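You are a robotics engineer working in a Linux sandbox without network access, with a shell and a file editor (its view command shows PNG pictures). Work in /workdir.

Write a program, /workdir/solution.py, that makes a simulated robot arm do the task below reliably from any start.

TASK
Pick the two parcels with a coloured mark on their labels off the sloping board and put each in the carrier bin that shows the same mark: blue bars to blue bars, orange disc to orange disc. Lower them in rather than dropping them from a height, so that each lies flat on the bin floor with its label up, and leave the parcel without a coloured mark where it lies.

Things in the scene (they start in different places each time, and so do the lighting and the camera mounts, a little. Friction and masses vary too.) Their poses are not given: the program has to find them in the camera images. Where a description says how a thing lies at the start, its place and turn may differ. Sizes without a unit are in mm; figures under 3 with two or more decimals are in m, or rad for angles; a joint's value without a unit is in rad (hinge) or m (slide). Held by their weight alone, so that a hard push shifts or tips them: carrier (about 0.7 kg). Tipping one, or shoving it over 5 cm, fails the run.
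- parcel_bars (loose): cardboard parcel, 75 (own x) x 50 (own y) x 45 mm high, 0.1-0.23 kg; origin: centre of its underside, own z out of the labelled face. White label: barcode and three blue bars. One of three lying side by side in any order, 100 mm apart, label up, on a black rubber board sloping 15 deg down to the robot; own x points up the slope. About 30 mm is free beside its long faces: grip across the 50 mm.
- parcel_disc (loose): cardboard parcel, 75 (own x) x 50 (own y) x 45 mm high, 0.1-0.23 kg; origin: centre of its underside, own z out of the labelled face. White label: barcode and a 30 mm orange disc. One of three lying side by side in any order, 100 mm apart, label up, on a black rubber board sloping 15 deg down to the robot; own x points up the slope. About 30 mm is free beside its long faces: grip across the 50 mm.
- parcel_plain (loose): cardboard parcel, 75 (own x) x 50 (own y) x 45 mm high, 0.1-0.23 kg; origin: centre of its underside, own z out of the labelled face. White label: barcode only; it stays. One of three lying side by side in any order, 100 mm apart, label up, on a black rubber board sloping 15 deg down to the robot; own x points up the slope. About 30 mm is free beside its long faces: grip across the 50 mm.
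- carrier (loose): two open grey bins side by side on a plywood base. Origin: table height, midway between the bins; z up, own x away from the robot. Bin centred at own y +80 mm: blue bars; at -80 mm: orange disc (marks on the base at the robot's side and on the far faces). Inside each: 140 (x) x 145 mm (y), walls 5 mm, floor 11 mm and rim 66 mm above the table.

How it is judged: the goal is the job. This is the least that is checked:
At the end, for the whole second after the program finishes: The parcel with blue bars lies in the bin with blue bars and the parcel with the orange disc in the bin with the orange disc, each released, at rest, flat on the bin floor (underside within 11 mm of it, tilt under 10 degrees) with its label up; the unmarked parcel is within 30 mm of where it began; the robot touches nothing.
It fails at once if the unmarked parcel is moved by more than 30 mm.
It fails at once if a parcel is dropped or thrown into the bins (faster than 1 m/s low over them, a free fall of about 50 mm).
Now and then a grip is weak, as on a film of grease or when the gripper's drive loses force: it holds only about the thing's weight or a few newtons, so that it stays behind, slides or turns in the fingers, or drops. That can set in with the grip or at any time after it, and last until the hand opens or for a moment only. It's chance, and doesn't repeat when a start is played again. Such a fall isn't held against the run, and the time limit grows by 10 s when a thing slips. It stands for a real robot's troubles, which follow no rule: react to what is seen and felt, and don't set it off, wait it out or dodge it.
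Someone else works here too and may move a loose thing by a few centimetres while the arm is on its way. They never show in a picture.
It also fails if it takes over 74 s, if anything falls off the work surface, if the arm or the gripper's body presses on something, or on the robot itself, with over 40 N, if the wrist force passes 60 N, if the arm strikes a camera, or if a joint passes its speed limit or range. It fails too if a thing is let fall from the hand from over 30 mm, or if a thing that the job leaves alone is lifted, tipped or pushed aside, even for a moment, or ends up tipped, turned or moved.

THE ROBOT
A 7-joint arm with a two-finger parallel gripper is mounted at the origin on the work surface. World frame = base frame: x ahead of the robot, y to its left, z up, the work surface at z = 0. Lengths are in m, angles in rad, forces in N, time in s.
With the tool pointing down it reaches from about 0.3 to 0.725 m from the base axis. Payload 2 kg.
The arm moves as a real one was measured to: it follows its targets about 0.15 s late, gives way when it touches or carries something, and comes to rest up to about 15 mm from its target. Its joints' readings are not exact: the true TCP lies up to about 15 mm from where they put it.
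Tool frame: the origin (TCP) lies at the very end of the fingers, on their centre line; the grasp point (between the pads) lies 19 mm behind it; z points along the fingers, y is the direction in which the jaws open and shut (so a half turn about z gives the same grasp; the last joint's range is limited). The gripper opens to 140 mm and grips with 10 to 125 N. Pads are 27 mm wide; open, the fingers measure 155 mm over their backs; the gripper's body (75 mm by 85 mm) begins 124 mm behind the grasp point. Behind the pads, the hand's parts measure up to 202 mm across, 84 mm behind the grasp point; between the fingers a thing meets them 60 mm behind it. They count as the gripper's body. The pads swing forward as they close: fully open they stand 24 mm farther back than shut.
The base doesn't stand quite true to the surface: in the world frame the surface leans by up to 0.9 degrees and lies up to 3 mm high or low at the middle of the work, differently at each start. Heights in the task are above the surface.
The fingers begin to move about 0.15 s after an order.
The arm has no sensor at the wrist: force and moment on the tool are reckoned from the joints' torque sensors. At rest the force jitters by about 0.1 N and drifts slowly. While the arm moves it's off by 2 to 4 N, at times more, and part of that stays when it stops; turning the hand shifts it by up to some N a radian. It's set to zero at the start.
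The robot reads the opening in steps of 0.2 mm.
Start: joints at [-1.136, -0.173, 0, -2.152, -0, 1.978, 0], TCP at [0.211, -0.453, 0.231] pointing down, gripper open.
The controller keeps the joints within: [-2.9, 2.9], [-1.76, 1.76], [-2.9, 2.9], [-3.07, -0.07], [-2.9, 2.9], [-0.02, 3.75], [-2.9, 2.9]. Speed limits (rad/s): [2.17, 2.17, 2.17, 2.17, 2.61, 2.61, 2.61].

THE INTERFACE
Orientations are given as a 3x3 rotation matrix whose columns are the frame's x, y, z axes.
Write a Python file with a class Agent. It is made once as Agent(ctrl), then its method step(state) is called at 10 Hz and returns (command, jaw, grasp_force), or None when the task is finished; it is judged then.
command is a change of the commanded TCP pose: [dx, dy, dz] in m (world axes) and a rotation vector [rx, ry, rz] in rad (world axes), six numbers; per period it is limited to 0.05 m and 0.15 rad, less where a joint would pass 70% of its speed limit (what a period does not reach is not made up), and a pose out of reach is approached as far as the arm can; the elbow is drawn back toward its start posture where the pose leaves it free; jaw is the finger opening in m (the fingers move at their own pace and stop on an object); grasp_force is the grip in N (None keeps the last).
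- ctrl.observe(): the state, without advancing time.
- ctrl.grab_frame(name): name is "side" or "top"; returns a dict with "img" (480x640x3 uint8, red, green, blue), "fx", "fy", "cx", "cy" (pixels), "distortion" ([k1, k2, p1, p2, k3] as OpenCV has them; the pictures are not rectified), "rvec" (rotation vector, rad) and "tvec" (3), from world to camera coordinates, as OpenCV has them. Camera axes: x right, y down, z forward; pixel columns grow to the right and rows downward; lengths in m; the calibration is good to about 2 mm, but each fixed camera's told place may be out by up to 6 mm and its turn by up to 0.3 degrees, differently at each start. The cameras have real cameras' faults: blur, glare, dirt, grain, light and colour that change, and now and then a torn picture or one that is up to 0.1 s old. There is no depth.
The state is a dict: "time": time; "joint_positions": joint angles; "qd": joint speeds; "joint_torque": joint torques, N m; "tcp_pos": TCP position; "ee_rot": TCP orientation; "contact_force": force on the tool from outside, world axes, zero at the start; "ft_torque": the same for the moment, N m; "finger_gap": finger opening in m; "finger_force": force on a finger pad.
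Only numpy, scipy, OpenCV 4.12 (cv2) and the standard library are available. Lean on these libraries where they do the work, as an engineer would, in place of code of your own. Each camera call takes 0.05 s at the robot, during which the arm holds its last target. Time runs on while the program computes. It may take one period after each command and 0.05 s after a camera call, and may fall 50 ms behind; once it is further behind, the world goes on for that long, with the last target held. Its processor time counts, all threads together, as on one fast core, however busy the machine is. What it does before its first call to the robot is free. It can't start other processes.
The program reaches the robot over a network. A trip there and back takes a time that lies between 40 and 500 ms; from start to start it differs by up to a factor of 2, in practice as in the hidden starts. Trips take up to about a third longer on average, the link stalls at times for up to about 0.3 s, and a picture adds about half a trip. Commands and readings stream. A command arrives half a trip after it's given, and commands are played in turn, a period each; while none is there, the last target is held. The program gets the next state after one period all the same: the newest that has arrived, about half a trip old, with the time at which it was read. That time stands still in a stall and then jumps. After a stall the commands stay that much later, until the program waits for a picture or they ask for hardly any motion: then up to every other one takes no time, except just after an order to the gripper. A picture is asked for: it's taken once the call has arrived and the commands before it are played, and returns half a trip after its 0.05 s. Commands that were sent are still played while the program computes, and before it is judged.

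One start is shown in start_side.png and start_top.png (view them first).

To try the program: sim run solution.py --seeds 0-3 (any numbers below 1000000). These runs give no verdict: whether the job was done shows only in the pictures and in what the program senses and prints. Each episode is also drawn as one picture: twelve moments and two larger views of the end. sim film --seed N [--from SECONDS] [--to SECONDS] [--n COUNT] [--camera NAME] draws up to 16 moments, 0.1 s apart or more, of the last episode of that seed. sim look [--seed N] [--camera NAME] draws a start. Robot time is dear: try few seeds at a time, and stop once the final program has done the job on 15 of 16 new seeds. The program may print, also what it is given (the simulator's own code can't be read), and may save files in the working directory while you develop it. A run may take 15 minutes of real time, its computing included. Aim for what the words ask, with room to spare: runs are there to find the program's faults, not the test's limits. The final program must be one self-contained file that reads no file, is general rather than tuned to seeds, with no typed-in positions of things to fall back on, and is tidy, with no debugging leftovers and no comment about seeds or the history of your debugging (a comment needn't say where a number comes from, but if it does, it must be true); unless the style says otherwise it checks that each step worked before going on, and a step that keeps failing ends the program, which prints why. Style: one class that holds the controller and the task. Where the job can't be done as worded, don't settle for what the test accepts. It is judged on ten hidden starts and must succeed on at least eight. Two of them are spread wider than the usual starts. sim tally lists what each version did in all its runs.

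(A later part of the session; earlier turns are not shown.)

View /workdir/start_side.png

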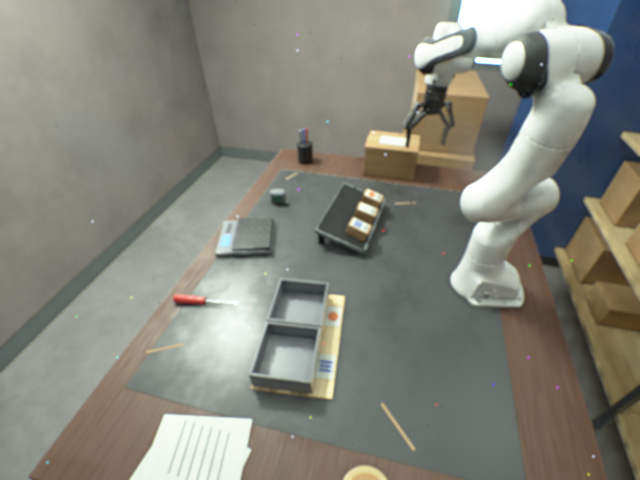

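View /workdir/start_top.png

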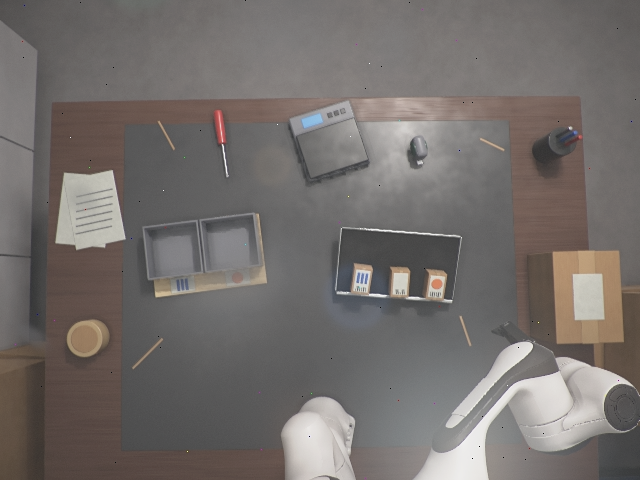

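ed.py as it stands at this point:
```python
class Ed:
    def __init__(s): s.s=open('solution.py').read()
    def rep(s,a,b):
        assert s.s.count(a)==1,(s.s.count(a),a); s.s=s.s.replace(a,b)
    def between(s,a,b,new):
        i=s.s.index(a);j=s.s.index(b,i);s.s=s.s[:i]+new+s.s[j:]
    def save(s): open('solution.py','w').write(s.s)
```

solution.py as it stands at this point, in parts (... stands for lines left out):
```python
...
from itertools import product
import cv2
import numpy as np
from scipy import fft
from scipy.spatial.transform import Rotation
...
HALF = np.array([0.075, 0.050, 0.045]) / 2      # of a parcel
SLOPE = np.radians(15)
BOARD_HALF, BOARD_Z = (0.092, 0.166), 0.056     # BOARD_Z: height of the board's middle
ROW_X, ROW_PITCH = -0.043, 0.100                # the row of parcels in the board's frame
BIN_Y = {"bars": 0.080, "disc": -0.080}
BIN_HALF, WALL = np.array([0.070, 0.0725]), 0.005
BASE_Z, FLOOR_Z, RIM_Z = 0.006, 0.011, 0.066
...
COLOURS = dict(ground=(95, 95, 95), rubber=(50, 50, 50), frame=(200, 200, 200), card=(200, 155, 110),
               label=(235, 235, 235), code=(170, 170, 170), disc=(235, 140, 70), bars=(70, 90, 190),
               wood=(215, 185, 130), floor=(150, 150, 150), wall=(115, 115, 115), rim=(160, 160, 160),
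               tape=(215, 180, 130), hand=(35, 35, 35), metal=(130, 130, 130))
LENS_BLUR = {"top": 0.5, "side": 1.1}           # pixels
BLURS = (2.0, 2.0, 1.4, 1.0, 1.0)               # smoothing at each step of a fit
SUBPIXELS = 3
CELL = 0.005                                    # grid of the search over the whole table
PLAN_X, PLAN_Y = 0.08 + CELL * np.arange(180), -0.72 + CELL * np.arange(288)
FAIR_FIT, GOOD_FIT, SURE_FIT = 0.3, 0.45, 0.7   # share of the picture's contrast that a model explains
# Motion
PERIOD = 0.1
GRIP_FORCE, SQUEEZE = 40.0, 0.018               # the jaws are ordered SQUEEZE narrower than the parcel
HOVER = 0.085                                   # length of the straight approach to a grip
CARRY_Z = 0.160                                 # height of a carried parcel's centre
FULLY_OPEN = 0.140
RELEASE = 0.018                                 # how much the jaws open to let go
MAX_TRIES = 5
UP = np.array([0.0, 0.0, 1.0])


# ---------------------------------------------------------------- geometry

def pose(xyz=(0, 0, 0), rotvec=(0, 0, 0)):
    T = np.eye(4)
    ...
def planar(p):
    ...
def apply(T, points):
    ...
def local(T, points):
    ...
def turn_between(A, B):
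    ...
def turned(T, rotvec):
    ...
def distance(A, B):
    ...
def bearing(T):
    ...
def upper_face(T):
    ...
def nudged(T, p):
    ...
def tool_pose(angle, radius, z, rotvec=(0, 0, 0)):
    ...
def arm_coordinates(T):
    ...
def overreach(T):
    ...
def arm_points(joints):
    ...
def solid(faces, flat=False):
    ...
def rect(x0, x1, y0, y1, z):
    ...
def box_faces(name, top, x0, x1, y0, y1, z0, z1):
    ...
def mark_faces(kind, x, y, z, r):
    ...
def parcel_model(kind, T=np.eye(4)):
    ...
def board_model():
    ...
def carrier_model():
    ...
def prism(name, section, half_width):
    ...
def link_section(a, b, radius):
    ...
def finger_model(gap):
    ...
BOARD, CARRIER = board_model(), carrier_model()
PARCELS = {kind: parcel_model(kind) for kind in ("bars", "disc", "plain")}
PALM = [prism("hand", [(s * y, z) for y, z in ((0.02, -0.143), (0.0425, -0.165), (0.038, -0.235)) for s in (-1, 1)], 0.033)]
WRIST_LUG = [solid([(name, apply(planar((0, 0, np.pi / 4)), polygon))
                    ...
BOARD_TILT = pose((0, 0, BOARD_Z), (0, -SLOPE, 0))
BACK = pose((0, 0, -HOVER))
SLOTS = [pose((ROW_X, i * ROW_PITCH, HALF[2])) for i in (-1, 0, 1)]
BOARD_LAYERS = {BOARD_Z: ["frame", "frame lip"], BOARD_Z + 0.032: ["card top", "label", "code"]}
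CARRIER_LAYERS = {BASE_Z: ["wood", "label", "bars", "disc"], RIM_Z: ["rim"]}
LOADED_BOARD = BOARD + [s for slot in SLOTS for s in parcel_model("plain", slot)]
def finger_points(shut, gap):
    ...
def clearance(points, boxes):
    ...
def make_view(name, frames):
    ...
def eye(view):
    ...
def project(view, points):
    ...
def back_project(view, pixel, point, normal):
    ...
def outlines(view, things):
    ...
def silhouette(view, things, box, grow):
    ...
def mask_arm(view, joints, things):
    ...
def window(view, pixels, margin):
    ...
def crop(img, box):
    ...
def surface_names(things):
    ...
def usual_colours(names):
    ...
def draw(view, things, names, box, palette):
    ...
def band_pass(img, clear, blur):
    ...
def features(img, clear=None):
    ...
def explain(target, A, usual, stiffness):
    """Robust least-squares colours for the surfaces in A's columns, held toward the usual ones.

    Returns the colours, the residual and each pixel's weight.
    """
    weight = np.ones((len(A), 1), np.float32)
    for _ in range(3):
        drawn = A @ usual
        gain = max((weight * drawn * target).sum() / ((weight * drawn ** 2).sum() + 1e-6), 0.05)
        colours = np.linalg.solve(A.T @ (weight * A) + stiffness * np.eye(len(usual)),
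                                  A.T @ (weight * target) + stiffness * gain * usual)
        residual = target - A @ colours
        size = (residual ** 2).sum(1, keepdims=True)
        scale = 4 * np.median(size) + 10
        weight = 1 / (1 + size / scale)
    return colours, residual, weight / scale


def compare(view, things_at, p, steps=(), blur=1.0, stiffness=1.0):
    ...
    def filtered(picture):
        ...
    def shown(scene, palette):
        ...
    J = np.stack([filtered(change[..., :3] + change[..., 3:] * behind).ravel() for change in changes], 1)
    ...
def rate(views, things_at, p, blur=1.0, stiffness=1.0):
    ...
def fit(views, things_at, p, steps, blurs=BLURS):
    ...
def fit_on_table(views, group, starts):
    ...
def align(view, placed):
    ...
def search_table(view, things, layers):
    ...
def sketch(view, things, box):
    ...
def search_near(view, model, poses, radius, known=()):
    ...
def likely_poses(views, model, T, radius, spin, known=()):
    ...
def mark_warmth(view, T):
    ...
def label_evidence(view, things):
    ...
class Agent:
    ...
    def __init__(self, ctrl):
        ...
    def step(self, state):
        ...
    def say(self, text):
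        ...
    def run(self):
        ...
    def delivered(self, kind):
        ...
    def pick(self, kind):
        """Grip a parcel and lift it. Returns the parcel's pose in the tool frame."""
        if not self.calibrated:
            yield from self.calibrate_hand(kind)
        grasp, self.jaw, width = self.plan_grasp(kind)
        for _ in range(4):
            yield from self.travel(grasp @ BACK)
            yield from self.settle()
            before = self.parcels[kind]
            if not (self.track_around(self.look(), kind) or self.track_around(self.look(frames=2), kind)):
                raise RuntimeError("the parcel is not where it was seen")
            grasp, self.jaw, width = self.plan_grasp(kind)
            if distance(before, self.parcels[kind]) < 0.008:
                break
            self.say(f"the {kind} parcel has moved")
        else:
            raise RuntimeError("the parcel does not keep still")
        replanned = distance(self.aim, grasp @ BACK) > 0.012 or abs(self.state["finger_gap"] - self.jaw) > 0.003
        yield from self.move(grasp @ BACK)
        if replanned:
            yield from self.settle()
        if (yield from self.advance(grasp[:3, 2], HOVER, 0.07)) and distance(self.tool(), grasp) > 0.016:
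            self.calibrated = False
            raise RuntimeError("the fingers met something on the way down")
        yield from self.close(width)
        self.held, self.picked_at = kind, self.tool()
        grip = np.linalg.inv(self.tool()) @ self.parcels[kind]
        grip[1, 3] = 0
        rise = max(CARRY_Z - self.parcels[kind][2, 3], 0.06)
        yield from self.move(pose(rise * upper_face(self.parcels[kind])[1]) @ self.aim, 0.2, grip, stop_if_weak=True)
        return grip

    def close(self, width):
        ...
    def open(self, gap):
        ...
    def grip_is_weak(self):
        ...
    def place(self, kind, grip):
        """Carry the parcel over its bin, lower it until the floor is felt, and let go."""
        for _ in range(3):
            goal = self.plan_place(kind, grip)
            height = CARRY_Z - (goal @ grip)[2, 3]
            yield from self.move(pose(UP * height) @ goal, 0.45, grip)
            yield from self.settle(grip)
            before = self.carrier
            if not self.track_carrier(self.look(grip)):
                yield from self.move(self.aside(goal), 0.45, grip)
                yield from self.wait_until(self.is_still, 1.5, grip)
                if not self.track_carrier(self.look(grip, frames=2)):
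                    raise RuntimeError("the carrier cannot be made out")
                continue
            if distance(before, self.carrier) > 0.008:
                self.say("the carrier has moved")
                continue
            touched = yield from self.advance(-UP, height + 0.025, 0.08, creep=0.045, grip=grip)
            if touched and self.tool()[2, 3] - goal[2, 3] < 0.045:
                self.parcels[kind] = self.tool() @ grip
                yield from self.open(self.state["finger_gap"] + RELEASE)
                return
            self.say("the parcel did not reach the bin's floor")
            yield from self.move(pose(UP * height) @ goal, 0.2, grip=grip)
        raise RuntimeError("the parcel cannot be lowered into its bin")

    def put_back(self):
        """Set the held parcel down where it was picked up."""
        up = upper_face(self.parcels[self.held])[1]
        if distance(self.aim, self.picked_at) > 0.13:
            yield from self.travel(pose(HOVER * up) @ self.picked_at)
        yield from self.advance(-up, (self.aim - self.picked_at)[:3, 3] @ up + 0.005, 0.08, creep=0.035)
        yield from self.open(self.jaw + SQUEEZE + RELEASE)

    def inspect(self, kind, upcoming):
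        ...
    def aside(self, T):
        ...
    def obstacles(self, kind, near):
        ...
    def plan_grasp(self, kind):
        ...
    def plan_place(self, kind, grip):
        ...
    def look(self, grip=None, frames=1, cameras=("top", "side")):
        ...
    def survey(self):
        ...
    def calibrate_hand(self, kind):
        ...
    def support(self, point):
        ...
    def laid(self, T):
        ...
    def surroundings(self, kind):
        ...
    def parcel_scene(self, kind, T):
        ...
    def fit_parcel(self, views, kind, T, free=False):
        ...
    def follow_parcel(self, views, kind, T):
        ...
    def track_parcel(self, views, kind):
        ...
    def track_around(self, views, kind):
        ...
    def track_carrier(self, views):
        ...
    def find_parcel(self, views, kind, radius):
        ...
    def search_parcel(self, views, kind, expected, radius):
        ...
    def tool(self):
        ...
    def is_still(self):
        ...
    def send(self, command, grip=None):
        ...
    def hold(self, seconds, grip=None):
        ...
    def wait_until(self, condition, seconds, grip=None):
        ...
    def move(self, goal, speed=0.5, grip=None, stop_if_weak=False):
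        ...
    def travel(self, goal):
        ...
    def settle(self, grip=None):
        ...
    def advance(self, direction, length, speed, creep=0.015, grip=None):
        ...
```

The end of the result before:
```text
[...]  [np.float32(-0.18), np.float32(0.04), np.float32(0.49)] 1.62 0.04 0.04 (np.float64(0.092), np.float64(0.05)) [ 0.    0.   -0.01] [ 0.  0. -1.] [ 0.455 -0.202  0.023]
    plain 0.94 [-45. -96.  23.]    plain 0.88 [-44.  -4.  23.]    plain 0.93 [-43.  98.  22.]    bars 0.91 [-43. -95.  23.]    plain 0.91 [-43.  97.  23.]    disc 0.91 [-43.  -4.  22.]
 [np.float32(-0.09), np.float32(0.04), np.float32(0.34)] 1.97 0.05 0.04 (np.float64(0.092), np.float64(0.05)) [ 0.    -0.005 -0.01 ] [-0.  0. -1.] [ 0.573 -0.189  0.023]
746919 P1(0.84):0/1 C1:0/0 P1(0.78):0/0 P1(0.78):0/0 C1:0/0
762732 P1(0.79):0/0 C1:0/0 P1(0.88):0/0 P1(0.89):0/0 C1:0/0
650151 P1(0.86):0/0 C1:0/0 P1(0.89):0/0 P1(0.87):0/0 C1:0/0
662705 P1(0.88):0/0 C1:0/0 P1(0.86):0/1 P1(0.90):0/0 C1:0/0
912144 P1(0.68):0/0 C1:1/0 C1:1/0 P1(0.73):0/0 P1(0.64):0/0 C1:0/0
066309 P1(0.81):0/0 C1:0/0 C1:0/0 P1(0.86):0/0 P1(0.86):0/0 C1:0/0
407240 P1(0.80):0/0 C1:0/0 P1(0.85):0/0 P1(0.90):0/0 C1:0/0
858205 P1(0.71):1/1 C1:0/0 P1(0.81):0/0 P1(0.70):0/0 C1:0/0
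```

```bash
cd /workdir; python3 - <<'E'
from ed import Ed
e=Ed()
e.between('''        for _ in range(3):
            goal = self.plan_place''',"    def put_back",'''        blocked = False
        for _ in range(4):
            goal = self.plan_place(kind, grip)
            height = CARRY_Z - (goal @ grip)[2, 3]
            yield from self.move(pose(UP * height) @ goal, CARRY_SPEED, grip)
            yield from self.settle(grip)
            before = self.carrier
            if not self.track_carrier(self.look(grip)):
                yield from self.move(self.aside(goal), CARRY_SPEED, grip)
                yield from self.wait_until(self.is_still, 1.5, grip)
                if not self.track_carrier(self.look(grip, frames=2)):
                    raise RuntimeError("the carrier cannot be made out")
                continue
            if distance(before, self.carrier) > MOVED:
                self.say("the carrier has moved")
                blocked = False
                continue
            if blocked:
                break
            touched = yield from self.advance(-UP, height + 0.025, 0.08, creep=0.045, grip=grip)
            if touched and self.tool()[2, 3] - goal[2, 3] < 0.045:  # the rim would be felt 55 mm early
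                self.parcels[kind] = self.tool() @ grip
                yield from self.open(self.state["finger_gap"] + RELEASE)
                return
            blocked = True
        raise RuntimeError("the parcel cannot be lowered to its bin's floor")

''')
e.rep("distance(before, self.parcels[kind]) < 0.008","distance(before, self.parcels[kind]) < MOVED")
e.rep("MAX_TRIES = 5","CARRY_SPEED = 0.45\nMOVED = 0.008                                   # a larger shift of a target calls for a new approach\nMAX_TRIES = 5")
e.save()
E
awk 'length>120{print FILENAME":"FNR": "length}' solution.py; sed -n '1,50p;/^class Agent/,$p' solution.py
```

```text
solution.py:172: 123
solution.py:232: 124
solution.py:267: 125
solution.py:443: 130
solution.py:837: 121
solution.py:860: 133
solution.py:870: 128
solution.py:871: 121
solution.py:899: 127
"""Sort two marked parcels from a sloping board into the bins that show the same marks.

Things are found by drawing models of them and fitting the drawings to both cameras' pictures.
The fingers are fitted the same way, which measures the error of the joint readings. Every
approach is preceded by a fresh look and guarded by force, and every delivery is checked by eye.

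Poses are 4x4 matrices. A model is a list of solids, and a thing is a pair (model, pose).
"""
from itertools import product

import cv2
import numpy as np
from scipy import fft
from scipy.spatial.transform import Rotation

cv2.setNumThreads(1)

# Sizes (m)
HALF = np.array([0.075, 0.050, 0.045]) / 2      # of a parcel
SLOPE = np.radians(15)
BOARD_HALF, BOARD_Z = (0.092, 0.166), 0.056     # BOARD_Z: height of the board's middle
ROW_X, ROW_PITCH = -0.043, 0.100                # the row of parcels in the board's frame
BIN_Y = {"bars": 0.080, "disc": -0.080}
BIN_HALF, WALL = np.array([0.070, 0.0725]), 0.005
BASE_Z, FLOOR_Z, RIM_Z = 0.006, 0.011, 0.066

# Vision
COLOURS = dict(ground=(95, 95, 95), rubber=(50, 50, 50), frame=(200, 200, 200), card=(200, 155, 110),
               label=(235, 235, 235), code=(170, 170, 170), disc=(235, 140, 70), bars=(70, 90, 190),
               wood=(215, 185, 130), floor=(150, 150, 150), wall=(115, 115, 115), rim=(160, 160, 160),
               tape=(215, 180, 130), hand=(35, 35, 35), metal=(130, 130, 130))
LENS_BLUR = {"top": 0.5, "side": 1.1}           # pixels
BLURS = (2.0, 2.0, 1.4, 1.0, 1.0)               # smoothing at each step of a fit
SUBPIXELS = 3
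CELL = 0.005                                    # grid of the search over the whole table
PLAN_X, PLAN_Y = 0.08 + CELL * np.arange(180), -0.72 + CELL * np.arange(288)
FAIR_FIT, GOOD_FIT, SURE_FIT = 0.3, 0.45, 0.7   # share of the picture's contrast that a model explains

# Motion
PERIOD = 0.1
GRIP_FORCE, SQUEEZE = 40.0, 0.018               # the jaws are ordered SQUEEZE narrower than the parcel
HOVER = 0.085                                   # length of the straight approach to a grip
CARRY_Z = 0.160                                 # height of a carried parcel's centre
FULLY_OPEN = 0.140
RELEASE = 0.018                                 # how much the jaws open to let go
CARRY_SPEED = 0.45
MOVED = 0.008                                   # a larger shift of a target calls for a new approach
MAX_TRIES = 5
UP = np.array([0.0, 0.0, 1.0])

class Agent:
    """Runs the task as a generator that yields one command a period.

    Poses are in the top camera's idea of the world. A step that fails raises RuntimeError.
    """

    def __init__(self, ctrl):
        self.ctrl = ctrl
        self.state = None
        self.home = None                # the tool pose at the start
        self.aim = None                 # the tool pose last asked for
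        self.offset = np.zeros(3)       # tool as seen less tool as read, in axes that turn with the arm
        self.calibrated = False
        self.jaw = FULLY_OPEN
        self.held = None                # kind of the parcel in the hand
        self.picked_at = None           # tool pose of the last grip
        self.cameras = {}               # their poses, the side one brought into line with the top one
        self.board = self.carrier = None
        self.parcels = {}
        self.task = self.run()

    def step(self, state):
        self.state = state
        try:
            command = next(self.task, None)
        except RuntimeError as error:
            print(f"Giving up: {error}")
            return None
        return None if command is None else (command, self.jaw, GRIP_FORCE)

    def say(self, text):
        print(f"{self.state['time']:5.1f} s: {text}")

    # ------------------------------------------------------------ task

    def run(self):
        self.aim = self.home = self.tool()
        self.survey()
        tries = dict.fromkeys(BIN_Y, 0)
        queue = sorted(BIN_Y, key=lambda k: -distance(self.parcels[k], self.parcels["plain"]))
        while pending := [k for k in queue if not self.delivered(k)]:
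            kind = pending[0]
            tries[kind] += 1
            if tries[kind] > MAX_TRIES:
                raise RuntimeError(f"the {kind} parcel is not in its bin after {MAX_TRIES} tries")
            before = self.parcels[kind]
            try:
                grip = yield from self.pick(kind)
                yield from self.place(kind, grip)
                upcoming = pending[1] if len(pending) > 1 else None
            except RuntimeError as error:
                self.say(f"{kind}: {error}")
                if self.held:
                    yield from self.put_back()
                upcoming = kind if distance(before, self.parcels[kind]) < 0.08 else None
            yield from self.inspect(kind, upcoming)
            self.say(f"the {kind} parcel {'lies' if self.delivered(kind) else 'does not lie'} flat in its bin")
        self.say("done")

    def delivered(self, kind):
        T = self.parcels[kind]
        x, y, z = local(self.carrier, T[:3, 3])
        inside = np.all(np.abs([x, y - BIN_Y[kind]]) < BIN_HALF)
        return inside and z < FLOOR_Z + HALF[2] + 0.011 and T[2, 2] > np.cos(np.radians(10))

    def pick(self, kind):
        """Grip a parcel and lift it. Returns the parcel's pose in the tool frame."""
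        if not self.calibrated:
            yield from self.calibrate_hand(kind)
        grasp, self.jaw, width = self.plan_grasp(kind)
        for _ in range(4):
            yield from self.travel(grasp @ BACK)
            yield from self.settle()
            before = self.parcels[kind]
            if not (self.track_around(self.look(), kind) or self.track_around(self.look(frames=2), kind)):
                raise RuntimeError("the parcel is not where it was seen")
            grasp, self.jaw, width = self.plan_grasp(kind)
            if distance(before, self.parcels[kind]) < MOVED:
                break
            self.say(f"the {kind} parcel has moved")
        else:
            raise RuntimeError("the parcel does not keep still")
        replanned = distance(self.aim, grasp @ BACK) > 0.012 or abs(self.state["finger_gap"] - self.jaw) > 0.003
        yield from self.move(grasp @ BACK)
        if replanned:
            yield from self.settle()
        if (yield from self.advance(grasp[:3, 2], HOVER, 0.07)) and distance(self.tool(), grasp) > 0.016:
            self.calibrated = False
            raise RuntimeError("the fingers met something on the way down")
        yield from self.close(width)
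        self.held, self.picked_at = kind, self.tool()
        grip = np.linalg.inv(self.tool()) @ self.parcels[kind]
        grip[1, 3] = 0
        rise = max(CARRY_Z - self.parcels[kind][2, 3], 0.06)
        yield from self.move(pose(rise * upper_face(self.parcels[kind])[1]) @ self.aim, 0.2, grip, stop_if_weak=True)
        return grip

    def close(self, width):
        """Close the jaws, and once more if the grip comes out weak."""
        opening = self.jaw
        for _ in range(2):
            self.jaw = width - SQUEEZE
            yield from self.wait_until(lambda: self.state["finger_force"] > 0.7 * GRIP_FORCE, 1.5)
            yield from self.hold(0.2)
            fits = abs(self.state["finger_gap"] - width) < 0.006
            if fits and not self.grip_is_weak():
                return
            gap = self.state["finger_gap"]
            yield from self.open(opening)
            if not fits:
                raise RuntimeError(f"the jaws stopped at {gap * 1000:.0f} mm")
        raise RuntimeError("the grip is weak")

    def open(self, gap):
        self.held, self.jaw = None, gap
        if not (yield from self.wait_until(lambda: self.state["finger_gap"] > gap - 0.003, 2.0)):
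            self.say("the jaws did not open fully")

    def grip_is_weak(self):
        return self.state["finger_force"] < 0.4 * GRIP_FORCE

    def place(self, kind, grip):
        """Carry the parcel over its bin, lower it until the floor is felt, and let go."""
        blocked = False
        for _ in range(4):
            goal = self.plan_place(kind, grip)
            height = CARRY_Z - (goal @ grip)[2, 3]
            yield from self.move(pose(UP * height) @ goal, CARRY_SPEED, grip)
            yield from self.settle(grip)
            before = self.carrier
            if not self.track_carrier(self.look(grip)):
                yield from self.move(self.aside(goal), CARRY_SPEED, grip)
                yield from self.wait_until(self.is_still, 1.5, grip)
                if not self.track_carrier(self.look(grip, frames=2)):
                    raise RuntimeError("the carrier cannot be made out")
                continue
            if distance(before, self.carrier) > MOVED:
                self.say("the carrier has moved")
                blocked = False
                continue
            if blocked:
                break
            touched = yield from self.advance(-UP, height + 0.025, 0.08, creep=0.045, grip=grip)
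            if touched and self.tool()[2, 3] - goal[2, 3] < 0.045:  # the rim would be felt 55 mm early
                self.parcels[kind] = self.tool() @ grip
                yield from self.open(self.state["finger_gap"] + RELEASE)
                return
            blocked = True
        raise RuntimeError("the parcel cannot be lowered to its bin's floor")

    def put_back(self):
        """Set the held parcel down where it was picked up."""
        up = upper_face(self.parcels[self.held])[1]
        if distance(self.aim, self.picked_at) > 0.13:
            yield from self.travel(pose(HOVER * up) @ self.picked_at)
        yield from self.advance(-up, (self.aim - self.picked_at)[:3, 3] @ up + 0.005, 0.08, creep=0.035)
        yield from self.open(self.jaw + SQUEEZE + RELEASE)

    def inspect(self, kind, upcoming):
        """Back out and see where a parcel lies, from above the `upcoming` parcel if that is enough."""
        rise = (CARRY_Z - 0.02 - self.aim[2, 3]) / max(-self.aim[2, 2], 0.5)
        if rise > 0:
            yield from self.move(self.aim @ pose((0, 0, -rise)), 0.25)
        stands = [(self.aside(self.parcels[kind]), 0.25), (self.home, 0.45), (self.home, 0.45)]
        if upcoming:
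            grasp, self.jaw, _ = self.plan_grasp(upcoming)
            stands.insert(0, (grasp @ BACK, 0.0 if upcoming == kind else 0.2))
        for stand, radius in stands:
            yield from self.travel(stand)
            yield from self.wait_until(self.is_still, 1.5)
            views = self.look()
            self.track_carrier(views)
            for other in self.parcels:
                if other != kind:
                    self.track_parcel(views, other)
            if self.find_parcel(views, kind, radius):
                return
        raise RuntimeError(f"the {kind} parcel cannot be found")

    # ------------------------------------------------------------ planning

    def aside(self, T):
        """A tool pose from which the arm hides a place from neither camera."""
        return tool_pose(max(bearing(T) - 0.8, bearing(self.home)), 0.42, 0.22)

    def obstacles(self, kind, near):
        """Boxes that the fingers must keep clear of while they handle a parcel."""
        boxes = [(T, HALF) for other, T in self.parcels.items() if other != kind]
        boxes += [(self.carrier @ pose(s["centre"]), s["half"]) for s in CARRIER if not s["flat"]]
        boxes.append((self.board @ pose((-BOARD_HALF[0], 0, 0)), np.array([0.004, BOARD_HALF[1], 0.012])))
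        return [box for box in boxes if clearance(near[None], [box]) < 0.12]

    def plan_grasp(self, kind):
        """The best grip on a parcel as it lies: (tool pose, opening to come in with, width gripped).

        A parcel whose label is not up is gripped at a slant, so that the hand can roll it over. If it is
        too hemmed in for that, it is gripped straight, to be moved to the middle of its bin first.
        """
        T = self.parcels[kind]
        centre = T[:3, 3]
        vertical, up = upper_face(T)
        label_up = vertical == 2 and T[2, 2] > 0
        boxes = self.obstacles(kind, centre)
        depth = HALF[vertical] - max(0.012, HALF[vertical] - 0.0105)
        options = []
        for axis, flip in product({0, 1, 2} - {vertical}, (-1, 1)):
            across = flip * T[:3, axis]
            along = np.cross(across, -up)
            if along[:2] @ centre[:2] < -0.3 * np.linalg.norm(centre[:2]):
                continue
            if label_up or axis == 2:
                price = 0.008 * (axis == 0) + 0.022 * (axis == 2)
                slants = [(slant, price + 0.02 * abs(slant)) for slant in (0, -0.2, 0.2)]
            else:
                sides = (-1, 1) if vertical == 2 else (np.sign(along @ T[:3, 2]),)
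                slants = [(side * slant, 0.01 * (0.75 - slant)) for side in sides for slant in (0.45, 0.6, 0.75)]
            for spare in (0.021, 0.015, 0.010, 0.006):
                points = finger_points(2 * HALF[axis], 2 * (HALF[axis] + spare))
                for (slant, price), sideways in product(slants, (0, -0.005, 0.005)):
                    z = -up * np.cos(slant) - along * np.sin(slant)
                    G = np.eye(4)
                    G[:3] = np.c_[np.cross(across, z), across, z, centre + depth * z + sideways * across]
                    room = min(clearance(apply(G, points), boxes), spare - abs(sideways), 0.018)
                    cost = price + overreach(G) + overreach(G @ BACK) + 0.1 * abs(sideways) + (room < 0)
                    cost += 0.001 * np.linalg.norm(turn_between(self.aim, G))
                    options.append((room - cost, room, G, 2 * (HALF[axis] + spare), 2 * HALF[axis]))
        _, room, grasp, opening, width = max(options, key=lambda e: e[0])
        if room < 0:
            raise RuntimeError("there is no room for the fingers")
        return grasp, opening, width

    def plan_place(self, kind, grip):
        """The best tool pose for laying the held parcel on its bin's floor, label up if this grip allows.

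        The parcel is left tipped, to settle when let go, only if reach or the bin's walls call for it.
        """
        toward_hand = -grip[2, :3]
        side = np.eye(3)[np.argmax(np.abs(toward_hand[:2]))]
        faces = [face for face in (UP, side, -side) if face @ toward_hand > 0.25]
        middle = self.carrier @ pose((0, BIN_Y[kind], FLOOR_Z))
        boxes = self.obstacles(kind, middle[:3, 3])
        body = apply(grip, PARCELS["plain"][0]["points"])
        points = np.vstack([finger_points(self.jaw + SQUEEZE, self.jaw + SQUEEZE + RELEASE), body])
        options = []
        for face, quarter, tip in product(faces, range(4), (0, -0.1, 0.1, -0.3, 0.3, -0.5, 0.5)):
            lie = middle @ planar((0, 0, quarter * np.pi / 2)) @ pose(rotvec=np.cross(face, UP) * np.pi / 2)
            G = lie @ np.linalg.inv(grip) @ pose(rotvec=(0, tip, 0))
< truncated lines 307-310 >
...     spin = abs(arm_coordinates(G)[5])
            cost = 0.015 * abs(tip) + 0.003 * spin + (spin > 1.9) + (room < 0.005)
            cost += overreach(G) + overreach(pose(0.11 * UP) @ G)
            if face[2] == 0:  # it will need another roll, for which the label must not face away
                cost += 0.05 + 0.05 * max(lie[:2, 2] @ G[:2, 3], 0)
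            options.append((room - cost, room, G))
        _, room, goal = max(options, key=lambda e: e[0])
        if room < 0.005:
            raise RuntimeError("there is no room for the hand in the bin")
        return goal

    # ------------------------------------------------------------ seeing

    def look(self, grip=None, frames=1, cameras=("top", "side")):
        """Views from the cameras, with what the robot and its load hide masked out."""
        views = [make_view(name, [self.ctrl.grab_frame(name) for _ in range(frames)]) for name in cameras]
        self.state = self.ctrl.observe()
        hand = [(WRIST_LUG + PALM + finger_model(self.state["finger_gap"]), self.tool())]
        if grip is not None:
            hand.append((PARCELS["plain"], self.tool() @ grip))
        for name, view in zip(cameras, views):
            view["T"] = self.cameras.get(name, view["T"])
            mask_arm(view, self.state["joint_positions"], hand)
        return views

    def survey(self):
        """Find the board, the carrier and the parcels, and tell the parcels apart by their marks."""
        for _ in range(3):
            top, side = views = self.look(frames=3)
            board = search_table(top, [(LOADED_BOARD, BOARD_TILT)], BOARD_LAYERS)
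            carrier = search_table(top, [(CARRIER, np.eye(4))], CARRIER_LAYERS)
            if min(board[0], carrier[0]) < FAIR_FIT:
                continue
            self.board, self.carrier, self.parcels = board[1] @ BOARD_TILT, carrier[1], {}
            row = [self.fit_parcel([top], "plain", self.board @ slot)[1] for slot in SLOTS]
            unmarked = [s for T in row for s in parcel_model("plain", np.linalg.inv(board[1]) @ T)]
            align(side, [([(unmarked, np.eye(4)), (BOARD, BOARD_TILT)], board[1]), ([(CARRIER, np.eye(4))], carrier[1])])
            warmth = np.array([sum(mark_warmth(view, T) for view in views) for T in row])
            self.parcels = {kind: row[i] for kind, i in zip(("bars", "plain", "disc"), np.argsort(warmth))}
            if np.diff(np.sort(warmth)).min() > 0.03 and all([self.track_parcel(views, kind) for kind in self.parcels]):
                self.cameras = {"top": top["T"], "side": side["T"]}
                return
        raise RuntimeError("the board, its three parcels and the carrier cannot all be made out")

    def calibrate_hand(self, kind):
        """Measure the error of the joint readings by showing the top camera the shut fingers over a parcel.

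        The error depends on the wrist's posture, so the hand leans only as far as the view needs.
        A second picture with the jaws open gives the backdrop.
        """
        for _ in range(2):
            grasp = self.plan_grasp(kind)[0]
            axis, up = upper_face(self.parcels[kind])
            spot = self.parcels[kind][:3, 3] + HALF[axis] * up + 0.012 * grasp[:3, 0]
            ray = local(self.cameras["top"], np.zeros(3)) - spot
            ray /= np.linalg.norm(ray)
            above = pose(spot + 0.05 * ray - grasp[:3, 3]) @ grasp
            leans = np.linspace(0.45 - np.arcsin(ray @ grasp[:3, 0]), 0, 10)
            self.jaw = 0.0
            yield from self.travel(min((above @ pose(rotvec=(0, lean, 0)) for lean in leans), key=lambda T: max(overreach(T), 0.01)))
            yield from self.wait_until(lambda: self.is_still() and self.state["finger_gap"] < 0.003, 2.0)
            shut, = self.look(frames=2, cameras=["top"])
            tool, fingers = self.tool(), finger_model(self.state["finger_gap"])
            yield from self.open(FULLY_OPEN)
            empty, = self.look(frames=2, cameras=["top"])
            view = dict(shut, clear=np.ones_like(shut["clear"]), backdrop=empty["img"])
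            mask_arm(view, self.state["joint_positions"], [(WRIST_LUG + finger_model(FULLY_OPEN), tool)])
            hand_at = lambda p: [(part, pose((*p, 0)) @ tool) for part in (fingers[:4], fingers[4:] + PALM)]
            guesses = product(np.linspace(-0.024, 0.024, 7), repeat=2)
            shift, score = fit([view], hand_at, max(guesses, key=lambda p: rate([view], hand_at, p, 2.0, 20.0)), (0.002, 0.002))
            self.say(f"the fingers are seen {np.round(shift * 1000)} mm from where they were expected (fit {score:.2f})")
            if score > GOOD_FIT:
                self.offset += local(planar((0, 0, bearing(tool))), (*shift, 0))
                self.aim = pose((*shift, 0)) @ self.aim
                break
            self.track_around([empty], kind)
        else:
            self.say("the fingers cannot be made out: going by the joint readings")
        self.calibrated = True

    def support(self, point):
        """What lies under a point: its name, and the pose of its surface."""
        if np.all(np.abs(local(self.board, point)[:2]) < BOARD_HALF):
            return "board", self.board
        x, y, _ = local(self.carrier, point)
        if abs(x) < BIN_HALF[0] + WALL and abs(y) < 0.16:
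            return "carrier", self.carrier @ pose(FLOOR_Z * UP)
        return "table", np.eye(4)

    def laid(self, T):
        """A parcel's pose when it has come to rest on what is under it."""
        surface = self.support(T[:3, 3])[1]
        axis, up = upper_face(T)
        normal = surface[:3, 2]
        drop = (local(surface, T[:3, 3])[2] - HALF[axis]) / normal[2]
        return pose(-drop * UP) @ turned(T, Rotation.align_vectors(normal, up)[0].as_rotvec())

    def surroundings(self, kind):
        return [(BOARD, self.board), (CARRIER, self.carrier)] + [(PARCELS[k], T) for k, T in self.parcels.items() if k != kind]

    def parcel_scene(self, kind, T):
        """Function from nudges of a parcel's pose to the parcel among the things near it."""
        near = [([s for s in model if clearance(T[None, :3, 3], [(P @ pose(s["centre"]), s["half"])]) < 0.09], P)
                for model, P in self.surroundings(kind)]
        return lambda p: [(PARCELS[kind], nudged(T, p))] + near

    def fit_parcel(self, views, kind, T, free=False):
        """Refine a parcel's pose on its support, or freely in space: (score, pose)."""
        steps = (0.002, 0.002, 0.06) + (0.002, 0.08, 0.06) * free
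        p, score = fit(views, self.parcel_scene(kind, T), np.zeros(len(steps)), steps, (2.0, 2.0) * free + BLURS)
        return score, nudged(T, p)

    def follow_parcel(self, views, kind, T):
        """Best fit of a parcel that may have slid a little from a pose: (score, pose)."""
        starts = likely_poses(views, PARCELS[kind], T, 0.05, 0.2, self.surroundings(kind))
        return max((self.fit_parcel(views, kind, start) for start in starts), key=lambda e: e[0])

    def track_parcel(self, views, kind):
        """Update a parcel's pose. Returns whether it was seen."""
        score, T = self.follow_parcel(views, kind, self.parcels[kind])
        needed = FAIR_FIT if distance(T, self.parcels[kind]) < 0.005 else GOOD_FIT
        if score < needed or any(distance(T, P) < 0.04 for k, P in self.parcels.items() if k != kind):
            return False
        self.parcels[kind] = T
        return True

    def track_around(self, views, kind):
        """Update a parcel and what stands next to it. Returns whether the parcel was seen."""
        if self.support(self.parcels[kind][:3, 3])[0] == "carrier":
            self.track_carrier(views)
        for other, T in self.parcels.items():
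            if other != kind and distance(T, self.parcels[kind]) < 0.16:
                self.track_parcel(views, other)
        return self.track_parcel(views, kind)

    def track_carrier(self, views):
        """Update the carrier, and with it the parcels inside. Returns whether it was seen."""
        T = self.carrier
        score, moved = fit_on_table(views, [(CARRIER, np.eye(4))], likely_poses(views, CARRIER, T, 0.07, 0.1))
        if score < FAIR_FIT:
            return False
        for kind, P in self.parcels.items():
            if kind != self.held and self.support(P[:3, 3])[0] == "carrier":
                self.parcels[kind] = moved @ np.linalg.inv(T) @ P
        self.carrier = moved
        return True

    def find_parcel(self, views, kind, radius):
        """Update a parcel that was let go or lost, searching up to `radius`. Returns whether it was seen."""
        expected = self.laid(self.parcels[kind])
        score, T = self.follow_parcel(views, kind, expected)
        if score < SURE_FIT:
            if not radius:
                return False
            score, T = self.search_parcel(views, kind, expected, radius)
        if score < GOOD_FIT:
            return False
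        self.parcels[kind] = T
        return True

    def search_parcel(self, views, kind, expected, radius):
        """Look for a parcel on any of its faces, or leaning on something: (score, pose)."""
        top, guesses = views[0], []
        for roll in ((0, 0, 0), (np.pi / 2, 0, 0), (0, np.pi / 2, 0), (np.pi, 0, 0)):
            yaws = np.radians(np.arange(0, 180 if any(roll) else 360, 20))
            poses = [pose(expected[:3, 3], (0, 0, yaw)) @ pose(rotvec=roll) for yaw in yaws]
            for _, T in search_near(top, PARCELS[kind], poses, radius, self.surroundings(kind))[:2]:
                rest = self.laid(T)
                centre = back_project(top, project(top, T[:3, 3])[0], rest[:3, 3], upper_face(rest)[1])
                guesses.append(pose(centre - rest[:3, 3]) @ rest)
        guesses.sort(key=lambda T: -rate(views, self.parcel_scene(kind, T), (), 2.0, 20.0))
        _, T = max((self.fit_parcel(views, kind, T) for T in guesses[:4]), key=lambda e: e[0])
        if T[2, 2] < 0.7:  # the outline leaves open on which side the label is
            variants = [T, T @ pose(rotvec=(np.pi, 0, 0))]
            T = max(variants, key=lambda T: sum(label_evidence(view, self.parcel_scene(kind, T)(())) for view in views))
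        resting = self.fit_parcel(views, kind, T)
        leaning = self.fit_parcel(views, kind, resting[1], free=True)
        return leaning if leaning[0] > resting[0] + 0.08 else resting

    # ------------------------------------------------------------ moving

    def tool(self):
        T = np.eye(4)
        T[:3, :3], T[:3, 3] = self.state["ee_rot"], self.state["tcp_pos"]
        return pose(apply(planar((0, 0, bearing(T))), self.offset)) @ T

    def is_still(self):
        return np.abs(self.state["qd"]).max() < 0.04 and distance(self.tool(), self.aim) < 0.03

    def send(self, command, grip=None):
        """Give one command, then check that the parcel carried with `grip` is still between the pads."""
        yield command
        if grip is not None and self.state["finger_gap"] < self.jaw + SQUEEZE / 2:
            if np.linalg.norm((self.tool() - self.picked_at)[:2, 3]) > 0.05:
                self.parcels[self.held] = self.laid(self.tool() @ grip)
            self.held = None
            raise RuntimeError("the parcel slipped out of the hand")

    def hold(self, seconds, grip=None):
        for _ in range(round(seconds / PERIOD)):
            yield from self.send(np.zeros(6), grip)

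    def wait_until(self, condition, seconds, grip=None):
        for _ in range(round(seconds / PERIOD)):
            yield from self.send(np.zeros(6), grip)
            if condition():
                return True
        return False

    def move(self, goal, speed=0.5, grip=None, stop_if_weak=False):
        """Move smoothly to a pose, along an arc about the base. `speed` is the peak."""
        start, end = arm_coordinates(self.aim), arm_coordinates(goal)
        swing, out, rise, turn = *(end - start)[:3], (end - start)[3:]
        length = np.linalg.norm([swing * (start[1] + end[1]) / 2, 1.5 * out, rise])  # reaching out is hard on the elbow
        spin = max(np.linalg.norm(turn), np.linalg.norm(turn + swing * UP))
        seconds = max(1.5 * length / speed, 1.2 * spin, 2 * np.sqrt(length))
        weak = 0
        for t in np.linspace(0, 1, int(seconds / PERIOD) + 2)[1:]:
            angle, radius, z, *rotvec = start + t * t * (3 - 2 * t) * (end - start)
            T = tool_pose(angle, radius, z, rotvec)
            command = np.r_[(T - self.aim)[:3, 3], turn_between(self.aim, T)]
            self.aim = T
            yield from self.send(command, grip)
            weak = weak + 1 if self.grip_is_weak() else 0
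            if stop_if_weak and weak >= 2:
                raise RuntimeError("the grip gave way while lifting")

    def travel(self, goal):
        """Move to a pose without sweeping low over things."""
        over = pose(UP * max(CARRY_Z - 0.03 - goal[2, 3], 0)) @ goal
        if distance(self.aim, goal) > 0.06 and distance(over, goal) > 0.01:
            yield from self.move(over)
        yield from self.move(goal)

    def settle(self, grip=None):
        """Come to rest, and take out what the arm falls short of its target."""
        for _ in range(3):
            yield from self.hold(0.3, grip)
            yield from self.wait_until(self.is_still, 1.2, grip)
            error = np.r_[(self.aim - self.tool())[:3, 3], turn_between(self.tool(), self.aim)]
            if np.linalg.norm(error[:3]) > 0.002:
                for _ in range(2):
                    yield from self.send(np.clip(error / 2, -0.04, 0.04), grip)
            if np.linalg.norm(error[:3]) < 0.015:
                return
        raise RuntimeError("the arm does not reach its target")

    def advance(self, direction, length, speed, creep=0.015, grip=None):
        """Go straight on, slowly for the last `creep`, until something is felt. Returns whether it was."""
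        origin, resting = self.aim[:3, 3].copy(), self.state["contact_force"].copy()
        push = lambda: (resting - self.state["contact_force"]) @ direction
        gone, idle = 0.0, 0
        while idle < 4:
            stride = min((speed if length - gone > creep else 0.03) * PERIOD, length - gone)
            gone, idle = gone + stride, idle + (stride <= 0)
            drift = self.tool()[:3, 3] - origin
            drift -= direction * (drift @ direction)
            self.aim = pose(stride * direction) @ self.aim
            yield from self.send(np.r_[stride * direction - 0.1 * drift, 0, 0, 0], grip)
            if push() > 5.5:
                yield from self.hold(0.3, grip)
                if push() > 5.0:
                    back = max((self.aim - self.tool())[:3, 3] @ direction - 0.003, 0)
                    self.aim = pose(-back * direction) @ self.aim
                    yield from self.send(np.r_[-back * direction, 0, 0, 0], grip)
                    yield from self.hold(0.2, grip)
                    return True
        return False
```

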